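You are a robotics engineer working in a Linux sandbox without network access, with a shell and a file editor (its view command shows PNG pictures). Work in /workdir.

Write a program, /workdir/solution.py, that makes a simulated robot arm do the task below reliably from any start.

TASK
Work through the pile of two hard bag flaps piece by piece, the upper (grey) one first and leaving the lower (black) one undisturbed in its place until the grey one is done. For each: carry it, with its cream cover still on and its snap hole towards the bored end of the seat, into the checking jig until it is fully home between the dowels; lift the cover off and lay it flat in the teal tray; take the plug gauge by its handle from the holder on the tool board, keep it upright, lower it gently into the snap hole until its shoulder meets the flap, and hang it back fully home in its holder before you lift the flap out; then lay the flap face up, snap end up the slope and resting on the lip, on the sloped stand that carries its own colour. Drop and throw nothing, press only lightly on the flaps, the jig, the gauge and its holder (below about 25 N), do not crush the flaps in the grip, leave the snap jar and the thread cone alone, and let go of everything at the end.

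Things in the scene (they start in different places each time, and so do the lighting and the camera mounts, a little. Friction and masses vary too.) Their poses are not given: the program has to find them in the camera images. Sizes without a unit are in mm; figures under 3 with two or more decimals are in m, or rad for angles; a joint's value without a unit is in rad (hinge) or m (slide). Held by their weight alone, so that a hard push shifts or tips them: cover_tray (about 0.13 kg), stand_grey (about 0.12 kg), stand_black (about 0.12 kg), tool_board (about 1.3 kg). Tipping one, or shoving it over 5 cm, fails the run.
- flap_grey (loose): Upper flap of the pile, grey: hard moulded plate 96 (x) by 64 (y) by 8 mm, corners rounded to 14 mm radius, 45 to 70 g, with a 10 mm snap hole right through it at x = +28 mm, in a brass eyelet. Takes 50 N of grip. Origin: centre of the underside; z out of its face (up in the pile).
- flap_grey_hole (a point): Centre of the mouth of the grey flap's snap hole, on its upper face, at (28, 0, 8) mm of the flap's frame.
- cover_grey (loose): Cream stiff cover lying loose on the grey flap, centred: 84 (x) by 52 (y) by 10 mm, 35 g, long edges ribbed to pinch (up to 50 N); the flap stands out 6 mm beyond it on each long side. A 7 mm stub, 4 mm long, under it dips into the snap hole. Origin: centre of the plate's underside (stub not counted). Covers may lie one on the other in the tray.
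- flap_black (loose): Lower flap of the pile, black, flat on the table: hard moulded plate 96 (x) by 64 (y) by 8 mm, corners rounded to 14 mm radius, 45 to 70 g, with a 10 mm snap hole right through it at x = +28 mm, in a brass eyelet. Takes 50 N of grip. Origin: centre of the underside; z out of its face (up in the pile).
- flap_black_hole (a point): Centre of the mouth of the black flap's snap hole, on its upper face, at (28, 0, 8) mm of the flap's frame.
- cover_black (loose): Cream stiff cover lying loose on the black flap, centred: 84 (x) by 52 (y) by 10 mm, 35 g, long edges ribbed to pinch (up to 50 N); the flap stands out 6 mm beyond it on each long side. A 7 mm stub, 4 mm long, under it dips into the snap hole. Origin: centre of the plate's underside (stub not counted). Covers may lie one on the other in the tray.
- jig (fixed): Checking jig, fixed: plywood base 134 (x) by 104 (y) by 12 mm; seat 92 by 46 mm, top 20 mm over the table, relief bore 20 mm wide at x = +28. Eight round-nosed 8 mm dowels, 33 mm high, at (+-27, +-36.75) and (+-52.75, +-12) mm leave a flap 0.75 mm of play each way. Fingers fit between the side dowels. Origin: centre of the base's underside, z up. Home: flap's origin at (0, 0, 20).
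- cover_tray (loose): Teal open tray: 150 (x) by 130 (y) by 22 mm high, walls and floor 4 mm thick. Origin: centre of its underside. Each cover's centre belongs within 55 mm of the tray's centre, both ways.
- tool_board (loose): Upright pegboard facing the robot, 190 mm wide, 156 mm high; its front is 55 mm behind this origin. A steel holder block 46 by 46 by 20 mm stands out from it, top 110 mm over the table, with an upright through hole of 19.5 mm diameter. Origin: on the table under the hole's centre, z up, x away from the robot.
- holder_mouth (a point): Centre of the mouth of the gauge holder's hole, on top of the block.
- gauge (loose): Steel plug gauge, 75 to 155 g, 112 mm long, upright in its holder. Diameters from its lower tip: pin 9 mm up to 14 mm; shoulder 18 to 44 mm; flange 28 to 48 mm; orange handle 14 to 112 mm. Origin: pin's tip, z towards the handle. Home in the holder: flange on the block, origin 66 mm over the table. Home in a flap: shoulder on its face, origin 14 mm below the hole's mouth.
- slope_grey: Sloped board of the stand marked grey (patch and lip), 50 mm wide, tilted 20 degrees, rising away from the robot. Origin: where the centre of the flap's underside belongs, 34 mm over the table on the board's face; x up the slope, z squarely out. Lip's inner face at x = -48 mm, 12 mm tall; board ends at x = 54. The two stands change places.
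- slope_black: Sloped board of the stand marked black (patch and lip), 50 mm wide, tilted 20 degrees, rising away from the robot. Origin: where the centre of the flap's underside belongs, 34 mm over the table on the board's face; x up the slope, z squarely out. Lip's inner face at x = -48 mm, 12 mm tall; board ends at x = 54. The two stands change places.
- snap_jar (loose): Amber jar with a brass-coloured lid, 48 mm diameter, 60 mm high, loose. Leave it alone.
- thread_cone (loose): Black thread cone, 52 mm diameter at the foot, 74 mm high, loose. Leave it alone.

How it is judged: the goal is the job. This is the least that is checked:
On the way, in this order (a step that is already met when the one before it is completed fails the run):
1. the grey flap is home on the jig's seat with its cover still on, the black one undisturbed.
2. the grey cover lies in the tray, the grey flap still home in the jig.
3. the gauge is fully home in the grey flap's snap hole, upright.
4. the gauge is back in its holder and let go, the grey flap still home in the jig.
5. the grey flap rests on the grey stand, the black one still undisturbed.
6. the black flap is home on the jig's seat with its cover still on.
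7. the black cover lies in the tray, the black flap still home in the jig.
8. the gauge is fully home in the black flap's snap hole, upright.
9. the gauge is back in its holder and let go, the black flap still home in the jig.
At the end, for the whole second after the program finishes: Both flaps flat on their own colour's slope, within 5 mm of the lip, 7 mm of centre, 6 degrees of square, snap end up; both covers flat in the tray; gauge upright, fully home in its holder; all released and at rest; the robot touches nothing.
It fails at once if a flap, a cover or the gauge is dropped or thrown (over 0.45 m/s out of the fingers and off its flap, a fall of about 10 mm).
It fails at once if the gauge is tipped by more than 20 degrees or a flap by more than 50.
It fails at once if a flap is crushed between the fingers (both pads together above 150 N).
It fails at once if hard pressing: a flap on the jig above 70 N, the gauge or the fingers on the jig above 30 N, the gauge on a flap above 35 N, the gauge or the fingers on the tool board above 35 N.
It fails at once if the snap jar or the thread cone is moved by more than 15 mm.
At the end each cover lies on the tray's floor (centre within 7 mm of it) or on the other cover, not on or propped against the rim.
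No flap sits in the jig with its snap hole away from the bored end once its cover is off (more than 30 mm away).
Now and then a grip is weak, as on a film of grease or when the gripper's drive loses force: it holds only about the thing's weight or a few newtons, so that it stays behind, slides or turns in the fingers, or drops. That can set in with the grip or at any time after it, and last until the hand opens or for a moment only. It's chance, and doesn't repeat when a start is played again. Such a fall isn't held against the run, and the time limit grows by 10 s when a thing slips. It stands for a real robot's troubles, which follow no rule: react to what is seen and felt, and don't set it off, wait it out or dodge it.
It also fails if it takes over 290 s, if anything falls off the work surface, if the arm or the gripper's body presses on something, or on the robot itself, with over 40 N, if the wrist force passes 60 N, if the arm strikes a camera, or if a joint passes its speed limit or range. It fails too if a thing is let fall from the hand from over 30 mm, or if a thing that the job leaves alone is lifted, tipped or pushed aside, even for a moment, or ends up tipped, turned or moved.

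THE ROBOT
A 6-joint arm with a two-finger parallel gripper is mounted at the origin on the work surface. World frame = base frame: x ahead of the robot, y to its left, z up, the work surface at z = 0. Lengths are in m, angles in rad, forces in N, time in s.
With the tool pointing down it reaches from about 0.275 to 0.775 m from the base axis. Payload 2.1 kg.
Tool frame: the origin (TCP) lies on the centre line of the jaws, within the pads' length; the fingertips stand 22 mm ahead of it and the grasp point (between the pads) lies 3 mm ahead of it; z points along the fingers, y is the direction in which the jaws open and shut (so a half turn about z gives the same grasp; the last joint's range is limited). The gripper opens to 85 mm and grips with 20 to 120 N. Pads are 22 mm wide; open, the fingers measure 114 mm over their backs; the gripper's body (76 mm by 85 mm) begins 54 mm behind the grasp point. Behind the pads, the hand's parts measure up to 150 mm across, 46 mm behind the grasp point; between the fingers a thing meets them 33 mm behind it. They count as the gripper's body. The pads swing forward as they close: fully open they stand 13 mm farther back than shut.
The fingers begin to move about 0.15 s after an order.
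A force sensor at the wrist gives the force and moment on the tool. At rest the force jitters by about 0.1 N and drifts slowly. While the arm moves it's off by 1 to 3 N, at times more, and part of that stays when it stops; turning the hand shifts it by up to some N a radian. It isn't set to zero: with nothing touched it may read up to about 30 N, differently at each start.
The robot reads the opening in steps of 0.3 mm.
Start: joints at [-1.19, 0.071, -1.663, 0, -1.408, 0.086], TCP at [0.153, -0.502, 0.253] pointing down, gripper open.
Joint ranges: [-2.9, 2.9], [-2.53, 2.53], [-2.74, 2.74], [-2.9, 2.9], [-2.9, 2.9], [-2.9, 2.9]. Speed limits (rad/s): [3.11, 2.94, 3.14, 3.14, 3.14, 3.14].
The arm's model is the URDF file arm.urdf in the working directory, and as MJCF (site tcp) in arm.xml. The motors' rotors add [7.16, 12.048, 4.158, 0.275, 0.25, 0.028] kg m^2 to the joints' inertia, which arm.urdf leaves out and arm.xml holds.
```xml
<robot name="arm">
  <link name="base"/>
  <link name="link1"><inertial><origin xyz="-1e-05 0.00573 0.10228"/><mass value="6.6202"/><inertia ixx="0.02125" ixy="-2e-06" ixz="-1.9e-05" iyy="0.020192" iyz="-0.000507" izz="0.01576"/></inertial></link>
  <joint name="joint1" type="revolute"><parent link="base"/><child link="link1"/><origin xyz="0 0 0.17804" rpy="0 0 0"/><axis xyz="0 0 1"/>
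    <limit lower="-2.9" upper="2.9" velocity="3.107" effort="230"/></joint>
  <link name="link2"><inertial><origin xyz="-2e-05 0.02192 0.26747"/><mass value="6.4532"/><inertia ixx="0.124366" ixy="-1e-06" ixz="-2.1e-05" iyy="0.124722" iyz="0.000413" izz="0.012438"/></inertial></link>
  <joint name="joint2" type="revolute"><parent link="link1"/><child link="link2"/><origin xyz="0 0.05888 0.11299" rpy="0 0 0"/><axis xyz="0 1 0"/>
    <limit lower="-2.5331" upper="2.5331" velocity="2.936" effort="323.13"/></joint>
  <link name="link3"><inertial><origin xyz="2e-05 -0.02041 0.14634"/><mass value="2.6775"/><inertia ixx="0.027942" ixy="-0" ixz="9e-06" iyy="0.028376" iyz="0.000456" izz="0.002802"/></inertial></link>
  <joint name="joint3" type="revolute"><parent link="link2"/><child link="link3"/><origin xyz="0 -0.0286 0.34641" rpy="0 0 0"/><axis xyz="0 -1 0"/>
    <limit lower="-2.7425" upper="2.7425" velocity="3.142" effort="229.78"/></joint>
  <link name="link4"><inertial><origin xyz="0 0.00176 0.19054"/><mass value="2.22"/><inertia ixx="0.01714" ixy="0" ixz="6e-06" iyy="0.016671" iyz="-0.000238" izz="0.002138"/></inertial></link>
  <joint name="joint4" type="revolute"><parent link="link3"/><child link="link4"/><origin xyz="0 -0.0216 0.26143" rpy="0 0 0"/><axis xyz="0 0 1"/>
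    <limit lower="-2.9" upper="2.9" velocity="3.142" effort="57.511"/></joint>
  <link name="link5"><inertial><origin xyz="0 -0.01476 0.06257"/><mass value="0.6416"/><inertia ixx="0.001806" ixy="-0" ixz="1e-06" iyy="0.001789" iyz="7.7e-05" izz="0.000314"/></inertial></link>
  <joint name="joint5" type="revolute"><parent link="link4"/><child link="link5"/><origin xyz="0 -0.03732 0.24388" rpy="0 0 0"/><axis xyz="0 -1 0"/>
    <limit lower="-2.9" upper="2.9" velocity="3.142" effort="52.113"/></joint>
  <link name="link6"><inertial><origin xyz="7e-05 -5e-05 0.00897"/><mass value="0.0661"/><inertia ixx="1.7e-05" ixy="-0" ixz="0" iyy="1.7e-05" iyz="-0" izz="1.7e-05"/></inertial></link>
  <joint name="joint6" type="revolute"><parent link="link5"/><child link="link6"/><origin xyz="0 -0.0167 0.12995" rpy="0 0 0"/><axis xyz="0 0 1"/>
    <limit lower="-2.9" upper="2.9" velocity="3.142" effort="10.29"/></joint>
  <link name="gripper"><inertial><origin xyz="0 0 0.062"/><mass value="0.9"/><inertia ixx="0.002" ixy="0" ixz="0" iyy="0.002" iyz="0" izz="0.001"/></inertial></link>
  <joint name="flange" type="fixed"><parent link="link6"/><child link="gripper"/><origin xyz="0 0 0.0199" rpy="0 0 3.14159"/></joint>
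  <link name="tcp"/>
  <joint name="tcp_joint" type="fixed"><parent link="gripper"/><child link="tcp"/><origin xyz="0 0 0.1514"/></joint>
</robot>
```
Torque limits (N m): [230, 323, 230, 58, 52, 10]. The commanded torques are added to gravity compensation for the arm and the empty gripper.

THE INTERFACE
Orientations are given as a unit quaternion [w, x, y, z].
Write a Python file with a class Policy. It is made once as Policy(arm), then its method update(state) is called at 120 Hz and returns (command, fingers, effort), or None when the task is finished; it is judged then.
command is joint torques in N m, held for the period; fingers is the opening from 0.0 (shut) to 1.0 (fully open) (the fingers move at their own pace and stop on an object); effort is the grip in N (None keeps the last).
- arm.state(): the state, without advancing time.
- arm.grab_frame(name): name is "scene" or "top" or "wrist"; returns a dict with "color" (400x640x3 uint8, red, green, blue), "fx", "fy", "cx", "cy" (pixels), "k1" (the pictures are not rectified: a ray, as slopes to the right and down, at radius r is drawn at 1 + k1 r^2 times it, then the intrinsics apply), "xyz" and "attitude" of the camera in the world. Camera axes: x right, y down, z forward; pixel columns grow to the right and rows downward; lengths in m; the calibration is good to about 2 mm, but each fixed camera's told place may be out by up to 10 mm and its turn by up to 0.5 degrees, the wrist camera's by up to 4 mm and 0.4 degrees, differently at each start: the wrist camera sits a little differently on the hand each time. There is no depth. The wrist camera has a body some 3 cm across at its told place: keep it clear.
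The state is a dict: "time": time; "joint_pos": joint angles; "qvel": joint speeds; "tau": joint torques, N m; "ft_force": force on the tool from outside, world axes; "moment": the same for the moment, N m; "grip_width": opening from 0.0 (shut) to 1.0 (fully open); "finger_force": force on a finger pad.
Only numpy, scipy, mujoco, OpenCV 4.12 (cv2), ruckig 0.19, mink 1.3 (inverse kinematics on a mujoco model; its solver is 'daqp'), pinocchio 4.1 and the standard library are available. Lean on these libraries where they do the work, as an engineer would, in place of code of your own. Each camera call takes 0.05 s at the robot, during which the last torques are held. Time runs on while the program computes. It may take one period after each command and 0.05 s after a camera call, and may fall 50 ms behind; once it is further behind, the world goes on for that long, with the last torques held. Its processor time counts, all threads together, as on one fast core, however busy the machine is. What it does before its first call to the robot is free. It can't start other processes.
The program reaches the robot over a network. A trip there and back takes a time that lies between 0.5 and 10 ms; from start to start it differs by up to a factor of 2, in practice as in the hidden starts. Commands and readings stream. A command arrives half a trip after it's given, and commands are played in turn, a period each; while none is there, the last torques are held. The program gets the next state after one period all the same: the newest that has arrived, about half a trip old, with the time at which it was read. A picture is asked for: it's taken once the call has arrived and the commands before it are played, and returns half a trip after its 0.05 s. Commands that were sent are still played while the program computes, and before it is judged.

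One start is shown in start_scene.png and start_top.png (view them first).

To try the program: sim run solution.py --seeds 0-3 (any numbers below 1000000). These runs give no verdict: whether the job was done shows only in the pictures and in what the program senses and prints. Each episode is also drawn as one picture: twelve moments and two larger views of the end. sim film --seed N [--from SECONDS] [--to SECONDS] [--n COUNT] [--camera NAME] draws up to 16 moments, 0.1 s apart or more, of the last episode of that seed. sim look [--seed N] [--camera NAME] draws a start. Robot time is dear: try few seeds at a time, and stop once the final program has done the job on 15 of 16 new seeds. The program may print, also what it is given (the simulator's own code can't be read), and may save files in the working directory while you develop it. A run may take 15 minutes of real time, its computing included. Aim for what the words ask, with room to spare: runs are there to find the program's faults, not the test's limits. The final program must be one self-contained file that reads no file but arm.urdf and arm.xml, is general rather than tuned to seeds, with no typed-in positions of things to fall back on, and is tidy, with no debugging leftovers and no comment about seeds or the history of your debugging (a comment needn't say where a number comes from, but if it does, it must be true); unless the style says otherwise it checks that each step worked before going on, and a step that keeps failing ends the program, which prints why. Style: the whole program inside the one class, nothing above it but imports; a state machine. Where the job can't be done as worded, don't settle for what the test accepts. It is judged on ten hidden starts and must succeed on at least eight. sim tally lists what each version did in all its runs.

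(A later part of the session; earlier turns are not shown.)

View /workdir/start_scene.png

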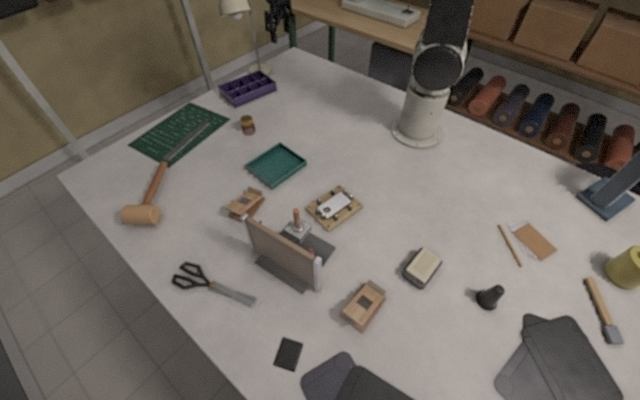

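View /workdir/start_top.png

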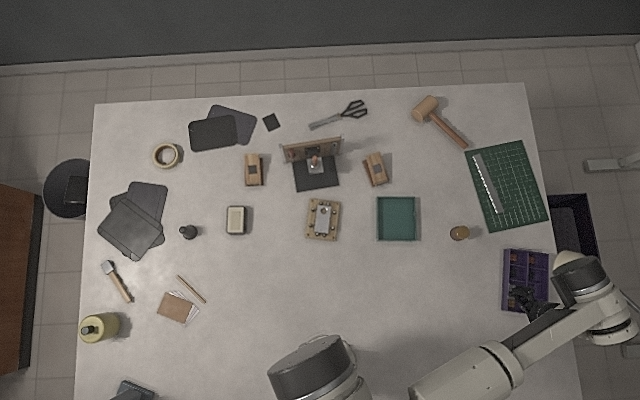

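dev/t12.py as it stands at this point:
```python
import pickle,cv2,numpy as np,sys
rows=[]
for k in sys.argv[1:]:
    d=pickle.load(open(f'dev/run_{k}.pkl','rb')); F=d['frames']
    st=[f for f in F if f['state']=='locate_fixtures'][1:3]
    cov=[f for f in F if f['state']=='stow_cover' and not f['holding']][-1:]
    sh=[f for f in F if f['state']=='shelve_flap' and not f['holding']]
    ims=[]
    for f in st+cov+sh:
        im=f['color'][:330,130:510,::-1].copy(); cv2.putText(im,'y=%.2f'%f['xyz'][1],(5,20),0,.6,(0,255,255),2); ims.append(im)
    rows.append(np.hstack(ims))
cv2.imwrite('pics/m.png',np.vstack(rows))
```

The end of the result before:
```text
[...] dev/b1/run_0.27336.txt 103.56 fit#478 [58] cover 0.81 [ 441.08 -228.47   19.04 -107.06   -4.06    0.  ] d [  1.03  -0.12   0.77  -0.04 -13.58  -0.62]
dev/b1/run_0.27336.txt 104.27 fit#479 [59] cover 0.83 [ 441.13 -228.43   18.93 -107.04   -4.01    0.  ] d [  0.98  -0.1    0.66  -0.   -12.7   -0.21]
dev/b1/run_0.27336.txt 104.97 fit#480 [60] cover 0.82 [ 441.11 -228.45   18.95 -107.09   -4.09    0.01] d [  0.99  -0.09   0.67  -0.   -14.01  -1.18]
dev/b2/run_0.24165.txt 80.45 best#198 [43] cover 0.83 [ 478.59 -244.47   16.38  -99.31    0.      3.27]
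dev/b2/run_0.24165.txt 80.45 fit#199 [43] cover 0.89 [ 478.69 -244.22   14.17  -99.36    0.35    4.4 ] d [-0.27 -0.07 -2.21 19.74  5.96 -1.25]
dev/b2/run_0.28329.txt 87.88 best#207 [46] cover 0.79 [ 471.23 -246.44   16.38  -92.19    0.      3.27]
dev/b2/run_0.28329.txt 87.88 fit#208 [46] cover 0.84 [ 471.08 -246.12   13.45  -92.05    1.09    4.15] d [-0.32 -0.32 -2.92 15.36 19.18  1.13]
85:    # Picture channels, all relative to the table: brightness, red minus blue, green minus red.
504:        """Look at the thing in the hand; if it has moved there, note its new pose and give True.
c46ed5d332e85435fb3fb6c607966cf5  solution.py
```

```bash
cd /workdir; time sim run solution.py --seeds 200-203
```

```text
seed 200: ran (119.7 s, 0.91 s of it while the program computed)
  peaks (forces smoothed over 0.04 s; joint_speed as a share of its limit): {'wrist_N': 7.88, 'joint_speed': 0.63}
  printed:
    21.7 s, grey flap, fetch_flap: the grip on the covered flap was unsound, so it was put back
    35.6 s, grey flap, fetch_cover: the grip on the cover was unsound, so it was put back
    Done after 118 s.
seed 201: ran (113.04 s, 1.48 s of it while the program computed)
  peaks (forces smoothed over 0.04 s; joint_speed as a share of its limit): {'wrist_N': 8.41, 'joint_speed': 0.66}
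  printed:
    85.0 s, black flap, fetch_gauge: the grip on the gauge was unsound, so it was put back
    Done after 112 s.
seed 202: ran (114.99 s, 1.27 s of it while the program computed)
  peaks (forces smoothed over 0.04 s; joint_speed as a share of its limit): {'wrist_N': 8.45, 'joint_speed': 0.75}
  printed:
    40.0 s, grey flap, fetch_gauge: the grip on the gauge was unsound, so it was put back
    Done after 114 s.
seed 203: ran (107.93 s, 0.72 s of it while the program computed)
  peaks (forces smoothed over 0.04 s; joint_speed as a share of its limit): {'wrist_N': 8.39, 'joint_speed': 0.75}
  printed:
    Done after 107 s.
seed 200 drawn, picture: /workdir/pics/film_63_200.png
seed 201 drawn, picture: /workdir/pics/film_63_201.png
seed 202 drawn, picture: /workdir/pics/film_63_202.png
seed 203 drawn, picture: /workdir/pics/film_63_203.png
4 run

real	9m18.136s
user	0m0.055s
sys	0m0.025s
```

```bash
cd /workdir; cat > dev/ends.py <<'E'
import cv2,sys,numpy as np
o=[]
for f in sys.argv[1:]:
    im=cv2.imread(f); w=im[675:,100:500]; t=cv2.resize(im[775:1000,730:1080],None,fx=2,fy=2,interpolation=cv2.INTER_CUBIC)
    r=np.hstack([w,t]); cv2.putText(r,f[-7:-4],(5,40),0,.8,(0,255,255),2); o.append(r)
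cv2.imwrite('pics/m.png',np.vstack([np.hstack(o[i:i+2]) for i in range(0,len(o),2)]))
E
python3 dev/ends.py pics/film_63_20*.png; sim tally | tail -3
```

View /workdir/pics/m.png

```text
version 15, dev/dev.py: 4 runs, on seeds 8-11; peak wrist force 14 N, highest fall 22 mm, largest shift of a thing to be left alone 0 mm
version 16, dev/dev.py: 4 runs, on seeds 100-103; peak wrist force 8 N, highest fall 0 mm, largest shift of a thing to be left alone 0 mm
version 17, solution.py as it stands: 4 runs, on seeds 200-203; peak wrist force 8 N, highest fall 0 mm, largest shift of a thing to be left alone 0 mm
```

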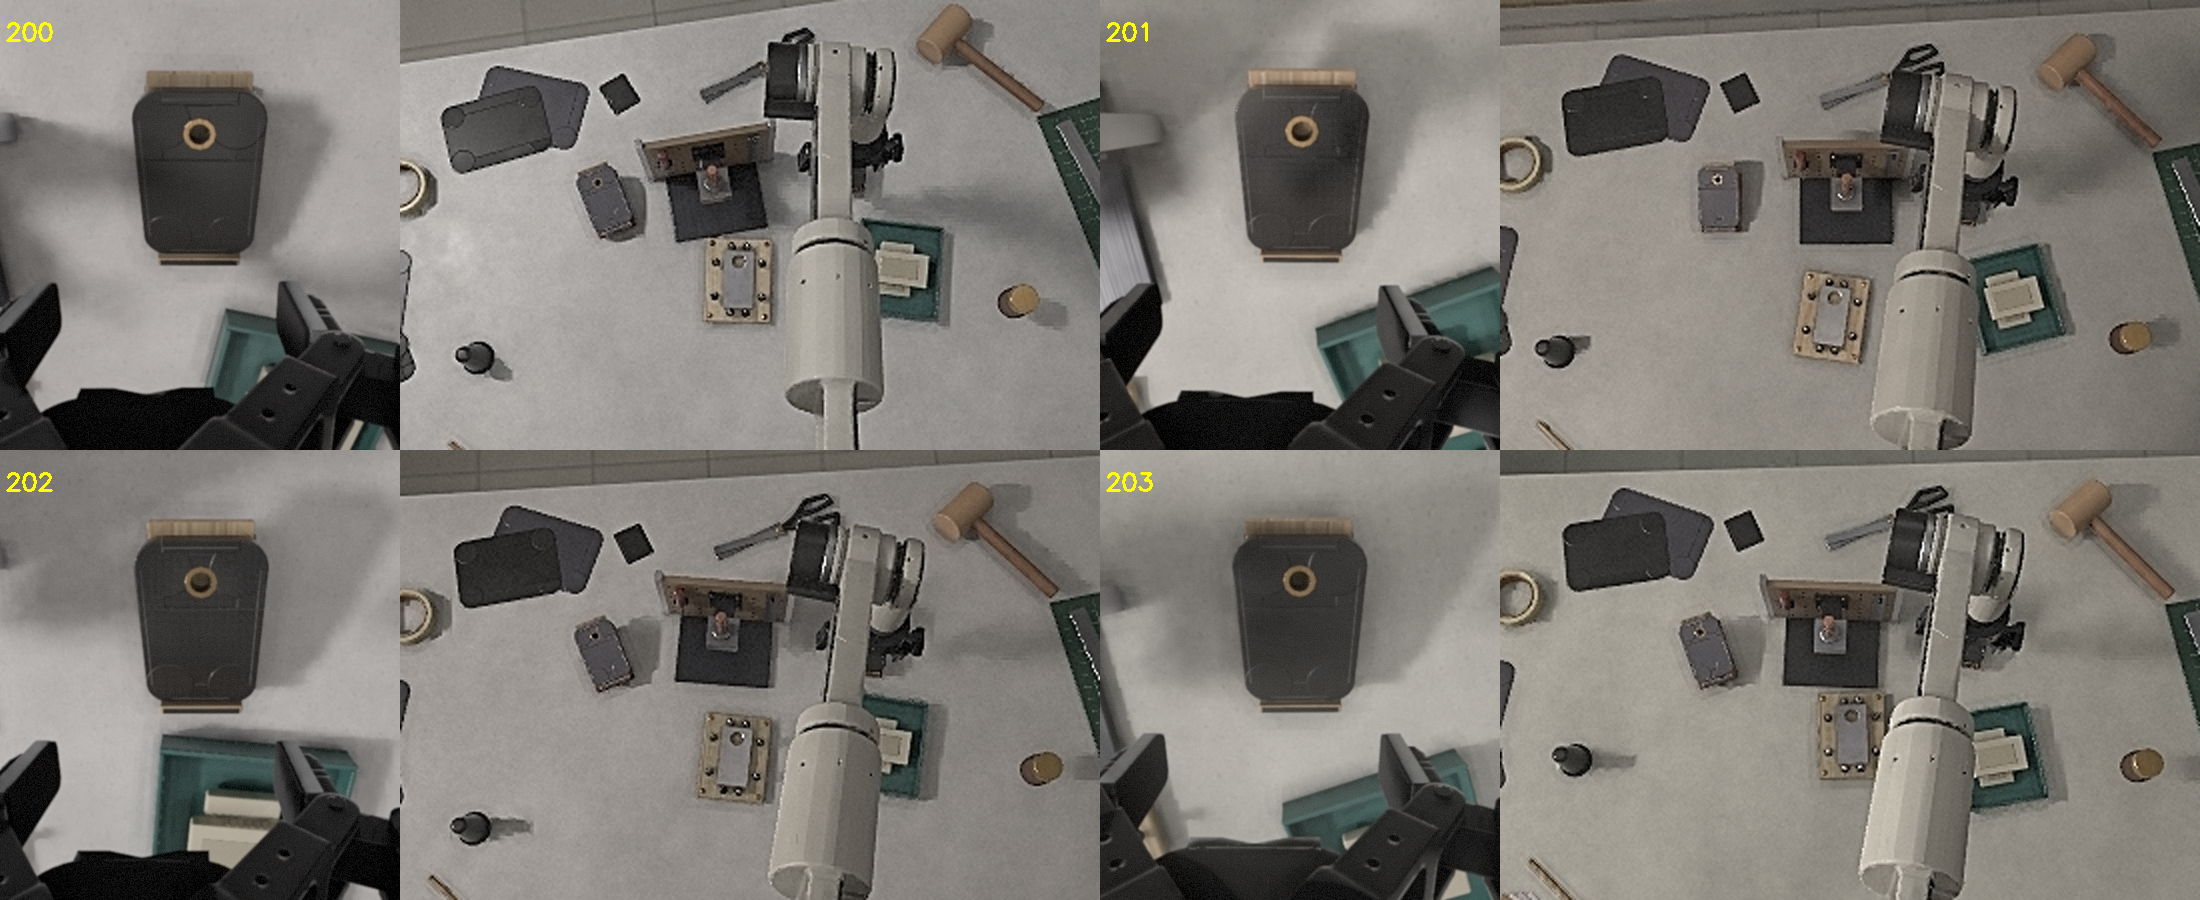

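```bash
cd /workdir; time sim run solution.py --seeds 204-207; python3 dev/ends.py pics/film_*_20[4-7].png
```

View /workdir/pics/m.png

```text
seed 204: ran (114.83 s, 1.28 s of it while the program computed)
  peaks (forces smoothed over 0.04 s; joint_speed as a share of its limit): {'wrist_N': 7.97, 'joint_speed': 0.7}
  printed:
    87.9 s, black flap, fetch_gauge: the grip on the gauge was unsound, so it was put back
    Done after 114 s.
seed 205: ran (120.5 s, 1.32 s of it while the program computed)
  peaks (forces smoothed over 0.04 s; joint_speed as a share of its limit): {'wrist_N': 8.23, 'joint_speed': 0.63}
  printed:
    20.9 s, grey flap, fetch_flap: the grip on the covered flap was unsound, so it was put back
    61.7 s, grey flap, unload_flap: the grip on the flap was unsound, so it was put back
    Done after 119 s.
seed 206: ran (120.25 s, 1.44 s of it while the program computed)
  peaks (forces smoothed over 0.04 s; joint_speed as a share of its limit): {'wrist_N': 11.65, 'joint_speed': 0.63}
  printed:
    21.0 s, grey flap, fetch_flap: the grip on the covered flap was unsound, so it was put back
    34.2 s, grey flap, fetch_cover: the grip on the cover was unsound, so it was put back
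    Done after 119 s.
seed 207: ran (113.21 s, 1.12 s of it while the program computed)
  peaks (forces smoothed over 0.04 s; joint_speed as a share of its limit): {'wrist_N': 7.98, 'joint_speed': 0.63}
  printed:
    28.7 s, grey flap, fetch_cover: the grip on the cover was unsound, so it was put back
    Done after 112 s.
seed 204 drawn, picture: /workdir/pics/film_67_204.png
seed 205 drawn, picture: /workdir/pics/film_67_205.png
seed 206 drawn, picture: /workdir/pics/film_67_206.png
seed 207 drawn, picture: /workdir/pics/film_67_207.png
4 run

real	8m30.132s
user	0m0.109s
sys	0m0.024s
```

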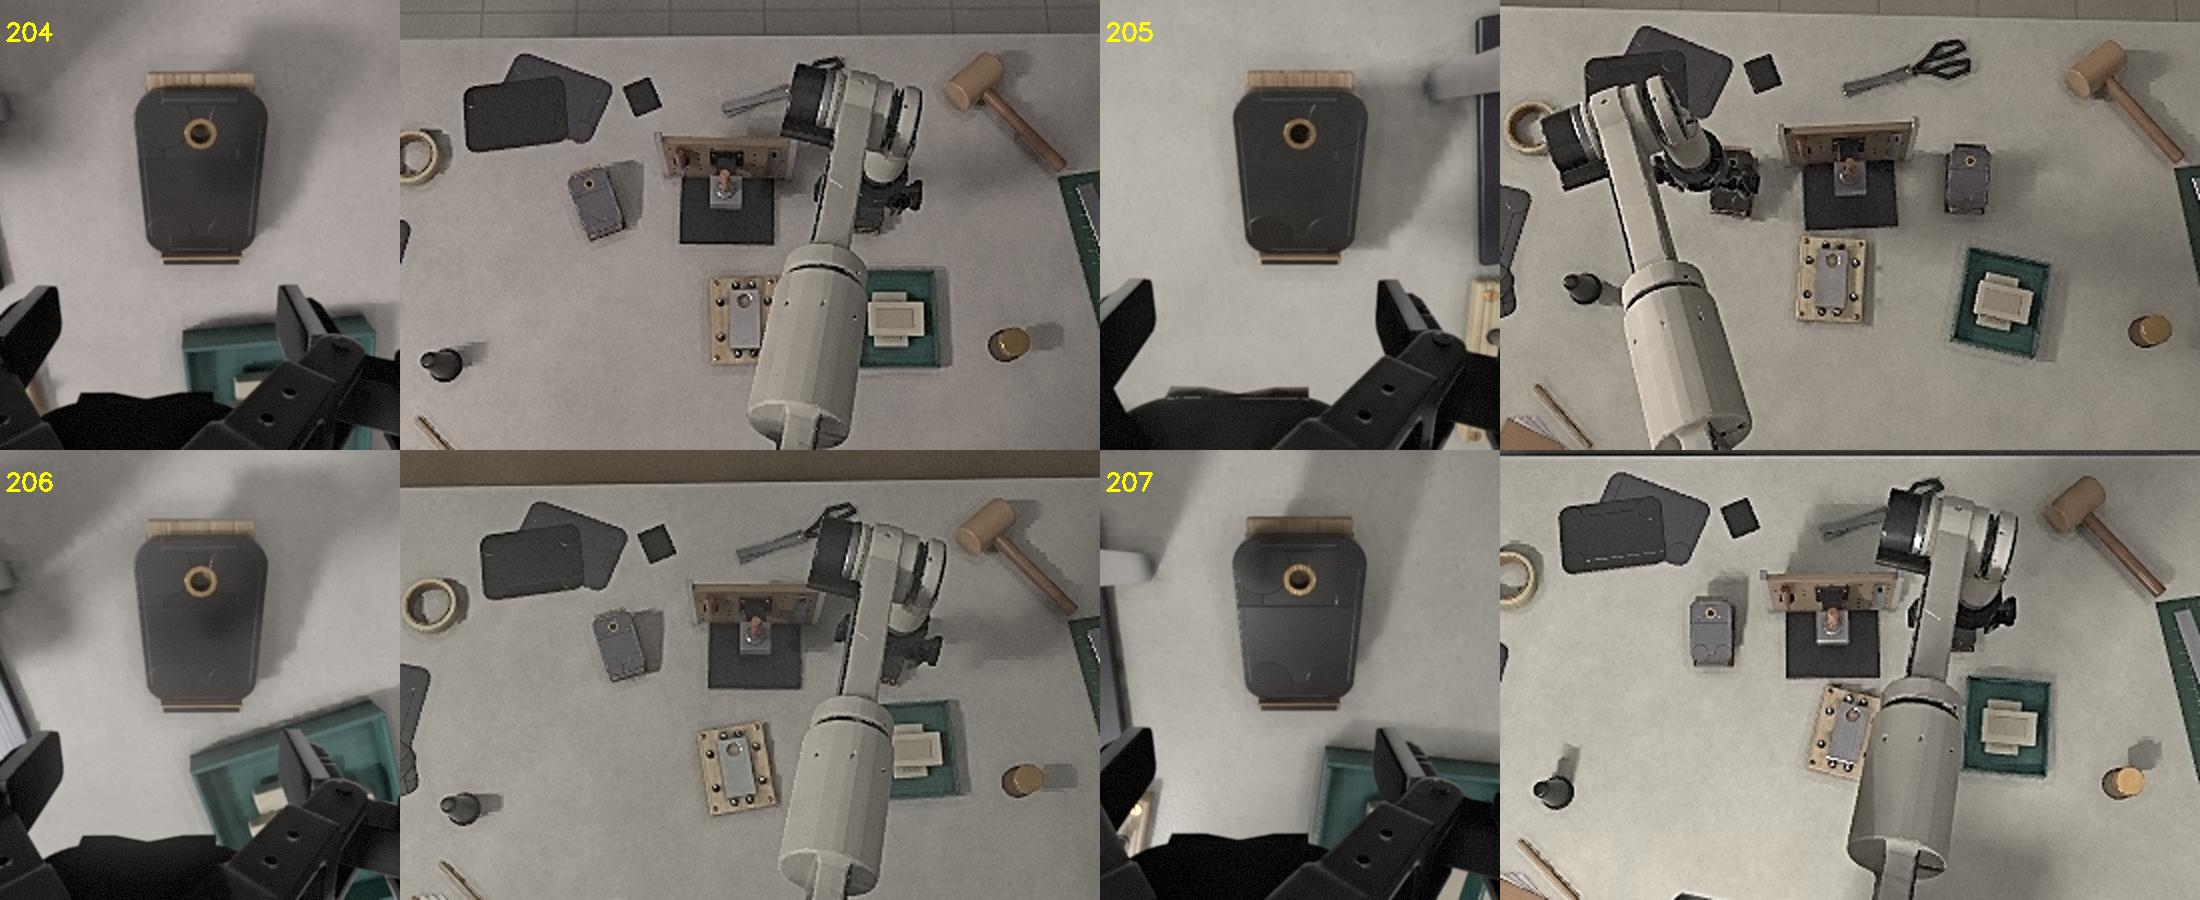

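```bash
cd /workdir; time sim run solution.py --seeds 208-211; python3 dev/ends.py pics/film_*_20[89].png pics/film_*_21[01].png
```

View /workdir/pics/m.png

```text
seed 208: ran (112.34 s, 1.04 s of it while the program computed)
  peaks (forces smoothed over 0.04 s; joint_speed as a share of its limit): {'wrist_N': 8.06, 'joint_speed': 0.63}
  printed:
    Done after 111 s.
seed 209: ran (112.26 s, 1.15 s of it while the program computed)
  peaks (forces smoothed over 0.04 s; joint_speed as a share of its limit): {'wrist_N': 8.49, 'joint_speed': 0.63}
  printed:
    Done after 111 s.
seed 210: ran (121.92 s, 2.36 s of it while the program computed)
  peaks (forces smoothed over 0.04 s; joint_speed as a share of its limit): {'wrist_N': 8.51, 'joint_speed': 0.68}
  printed:
    41.0 s, grey flap, fetch_gauge: the grip on the gauge was unsound, so it was put back
    47.3 s, grey flap, fetch_gauge: the grip on the gauge was unsound, so it was put back
    Done after 121 s.
seed 211: ran (112.88 s, 1.43 s of it while the program computed)
  peaks (forces smoothed over 0.04 s; joint_speed as a share of its limit): {'wrist_N': 8.4, 'joint_speed': 0.63}
  printed:
    Done after 112 s.
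seed 208 drawn, picture: /workdir/pics/film_71_208.png
seed 209 drawn, picture: /workdir/pics/film_71_209.png
seed 210 drawn, picture: /workdir/pics/film_71_210.png
seed 211 drawn, picture: /workdir/pics/film_71_211.png
4 run

real	6m28.993s
user	0m0.064s
sys	0m0.016s
```

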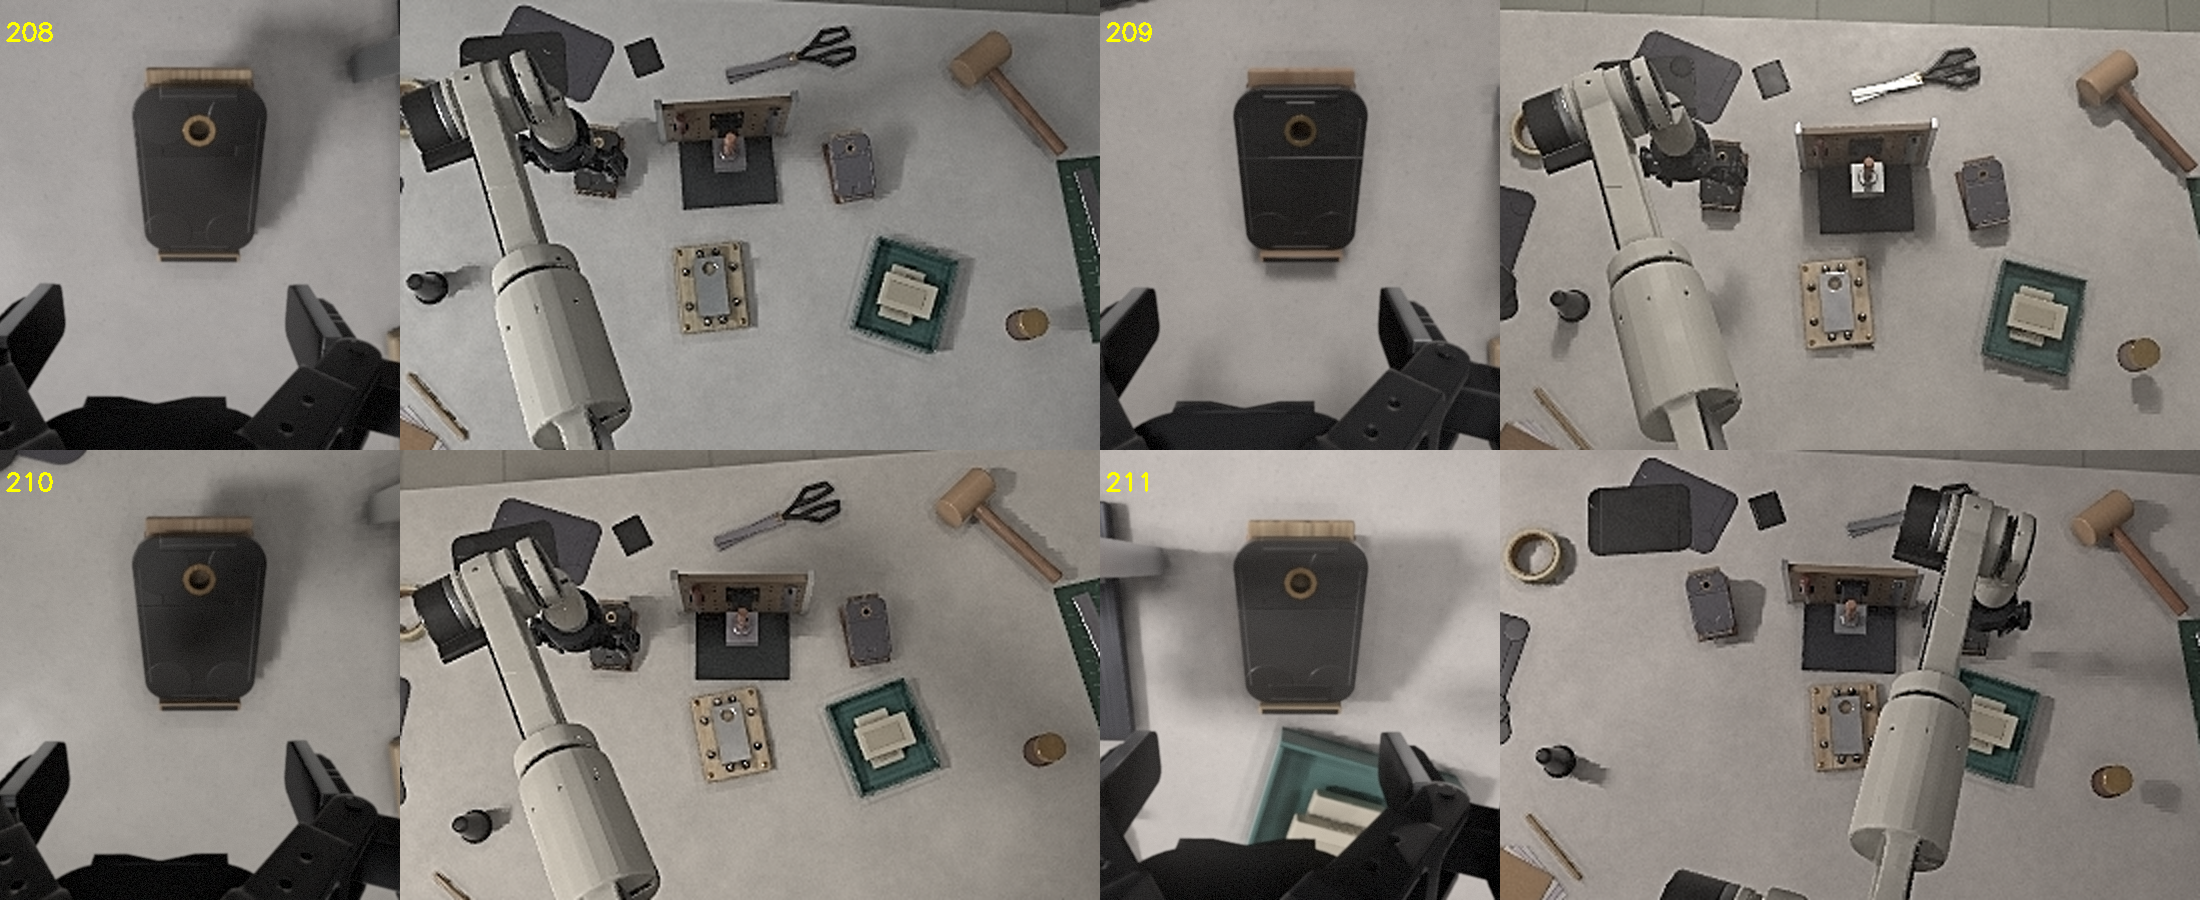

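```bash
cd /workdir; sim film --seed 210 --from 36 --to 58.5 --n 16 --camera wrist
```

```bash
cd /workdir; time sim run solution.py --seeds 212-215; python3 dev/ends.py pics/film_*_21[2-5].png; sim tally | tail -2
```

```text
picture: /workdir/pics/part_1_210.png
```

```text
seed 212: ran (110.01 s, 0.88 s of it while the program computed)
  peaks (forces smoothed over 0.04 s; joint_speed as a share of its limit): {'wrist_N': 8.52, 'joint_speed': 0.74}
  printed:
    Done after 109 s.
seed 213: ran (109.3 s, 3.6 s of it while the program computed)
  peaks (forces smoothed over 0.04 s; joint_speed as a share of its limit): {'wrist_N': 8.12, 'joint_speed': 0.63}
  printed:
    Done after 108 s.
seed 214: ran (105.52 s, 0.88 s of it while the program computed)
  peaks (forces smoothed over 0.04 s; joint_speed as a share of its limit): {'wrist_N': 8.4, 'joint_speed': 0.63}
  printed:
    Done after 104 s.
seed 215: ran (108.87 s, 1.3 s of it while the program computed)
  peaks (forces smoothed over 0.04 s; joint_speed as a share of its limit): {'wrist_N': 8.32, 'joint_speed': 0.66}
  printed:
    Done after 108 s.
seed 212 drawn, picture: /workdir/pics/film_75_212.png
seed 213 drawn, picture: /workdir/pics/film_75_213.png
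seed 214 drawn, picture: /workdir/pics/film_75_214.png
seed 215 drawn, picture: /workdir/pics/film_75_215.png
4 run
version 16, dev/dev.py: 4 runs, on seeds 100-103; peak wrist force 8 N, highest fall 0 mm, largest shift of a thing to be left alone 0 mm
version 17, solution.py as it stands: 16 runs, on seeds 200-215; peak wrist force 12 N, highest fall 1 mm, largest shift of a thing to be left alone 0 mm

real	6m31.199s
user	0m0.042s
sys	0m0.012s
```

View /workdir/pics/part_1_210.png

View /workdir/pics/m.png

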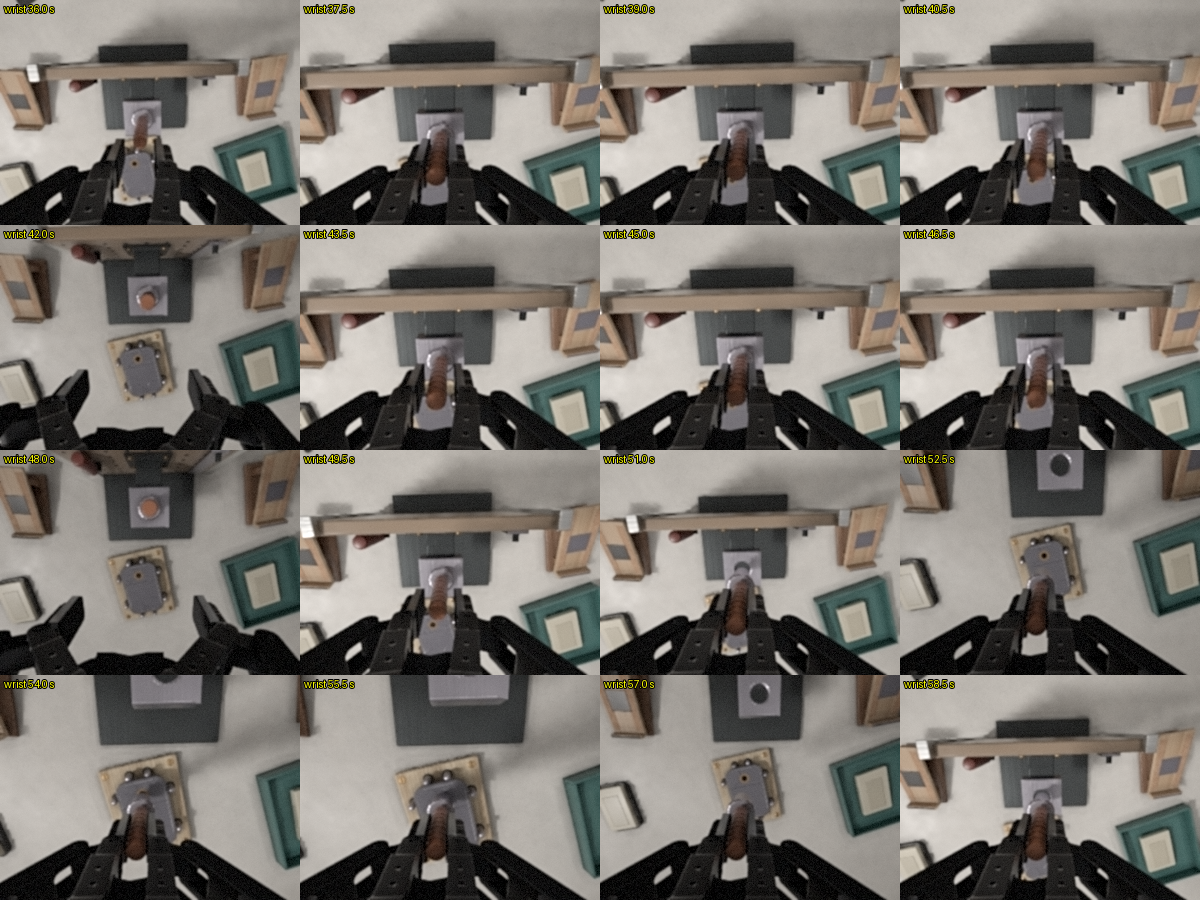

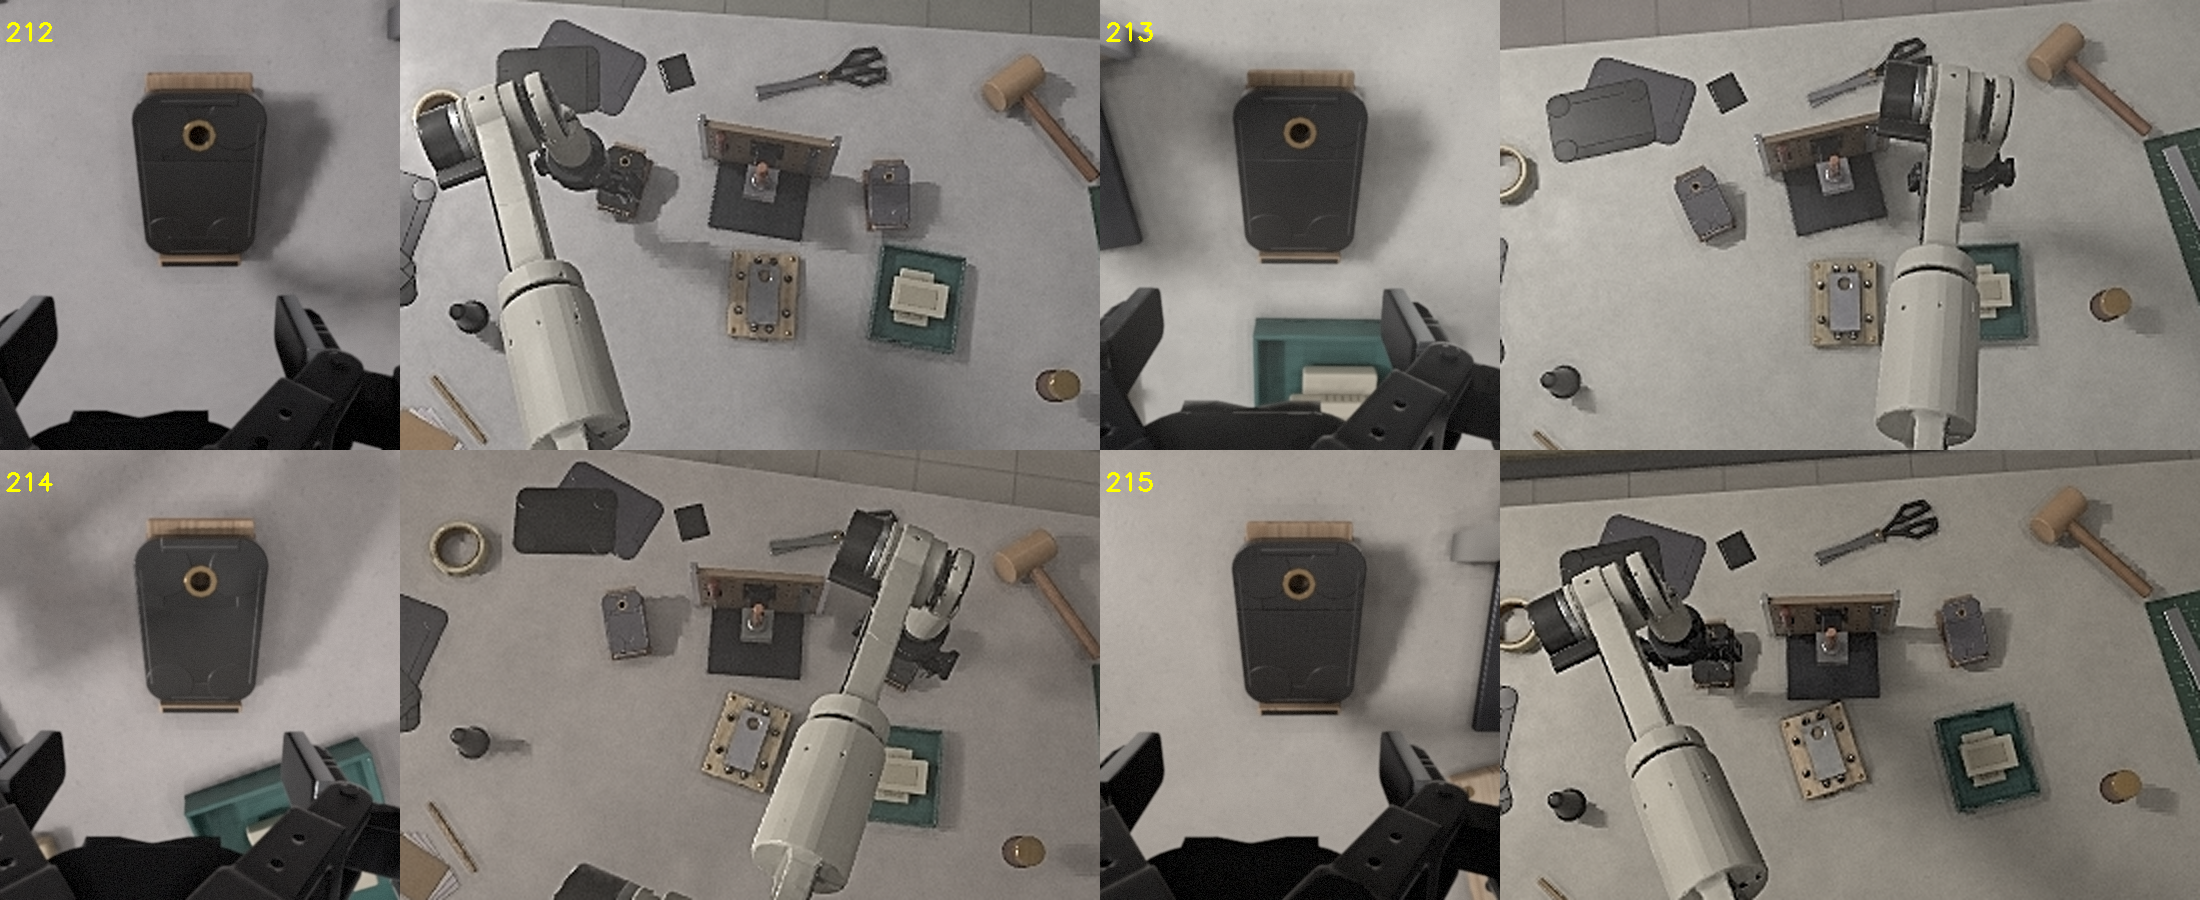

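```bash
cd /workdir; for s in $(seq 200 215); do sim look --seed $s --camera top; done > dev/looks.txt; head -2 dev/looks.txt; python3 - <<'E'
import re,cv2,numpy as np
fs=re.findall(r'/workdir/\S+\.png',open('dev/looks.txt').read()); print(len(set(fs)))
right={205,208,209,210,212,215}; o=[]
for s,f in zip(range(200,216),fs):
    im=cv2.imread(f); h,w=im.shape[:2]; c=cv2.resize(im[int(.33*h):int(.53*h),int(.35*w):int(.65*w)],(500,230),interpolation=cv2.INTER_CUBIC)
    c=np.uint8(255*(c/255.)**.75); cv2.putText(c,f"{s} grey flap went {'RIGHT' if s in right else 'LEFT'}",(5,20),0,.6,(0,255,255),2); o.append(c)
cv2.imwrite('pics/m.png',np.vstack([np.hstack(o[i:i+4]) for i in range(0,16,4)]))
E
md5sum solution.py; wc -l solution.py; grep -nE "seed|open\(|DEV|pickle|print" solution.py; grep -nE "^[^ ]" solution.py
```

View /workdir/pics/m.png

```text
picture: /workdir/pics/look_8.png
picture: /workdir/pics/look_9.png
16
c46ed5d332e85435fb3fb6c607966cf5  solution.py
994 solution.py
147:                print(f"Done after {state['time']:.0f} s.")
152:            print(f"{state['time']:.1f} s, {self.pieces[0]} flap, {self.state}: {fault}")
155:                print(f"Giving up: {self.state} failed {self.TRIES} times.")
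1:from collections import Counter
2:from types import SimpleNamespace
4:import cv2
5:import mujoco
6:import numpy as np
7:from scipy.spatial.transform import Rotation
10:class Policy:
```

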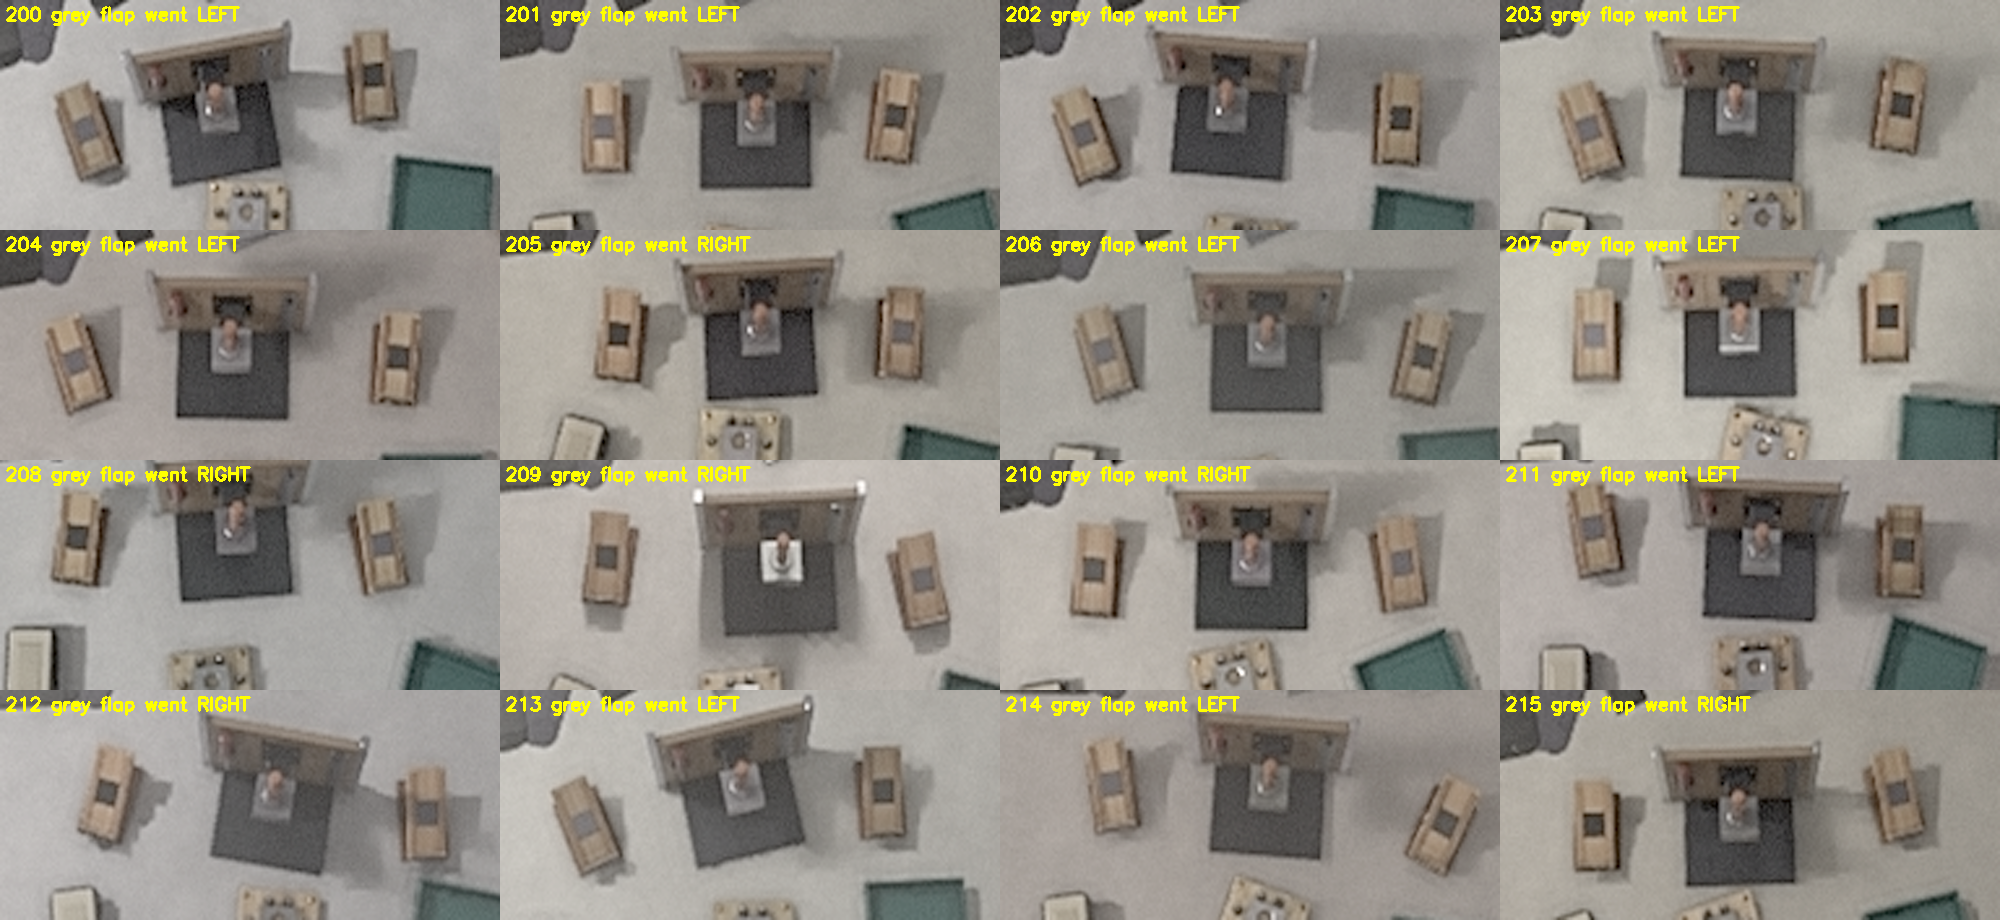

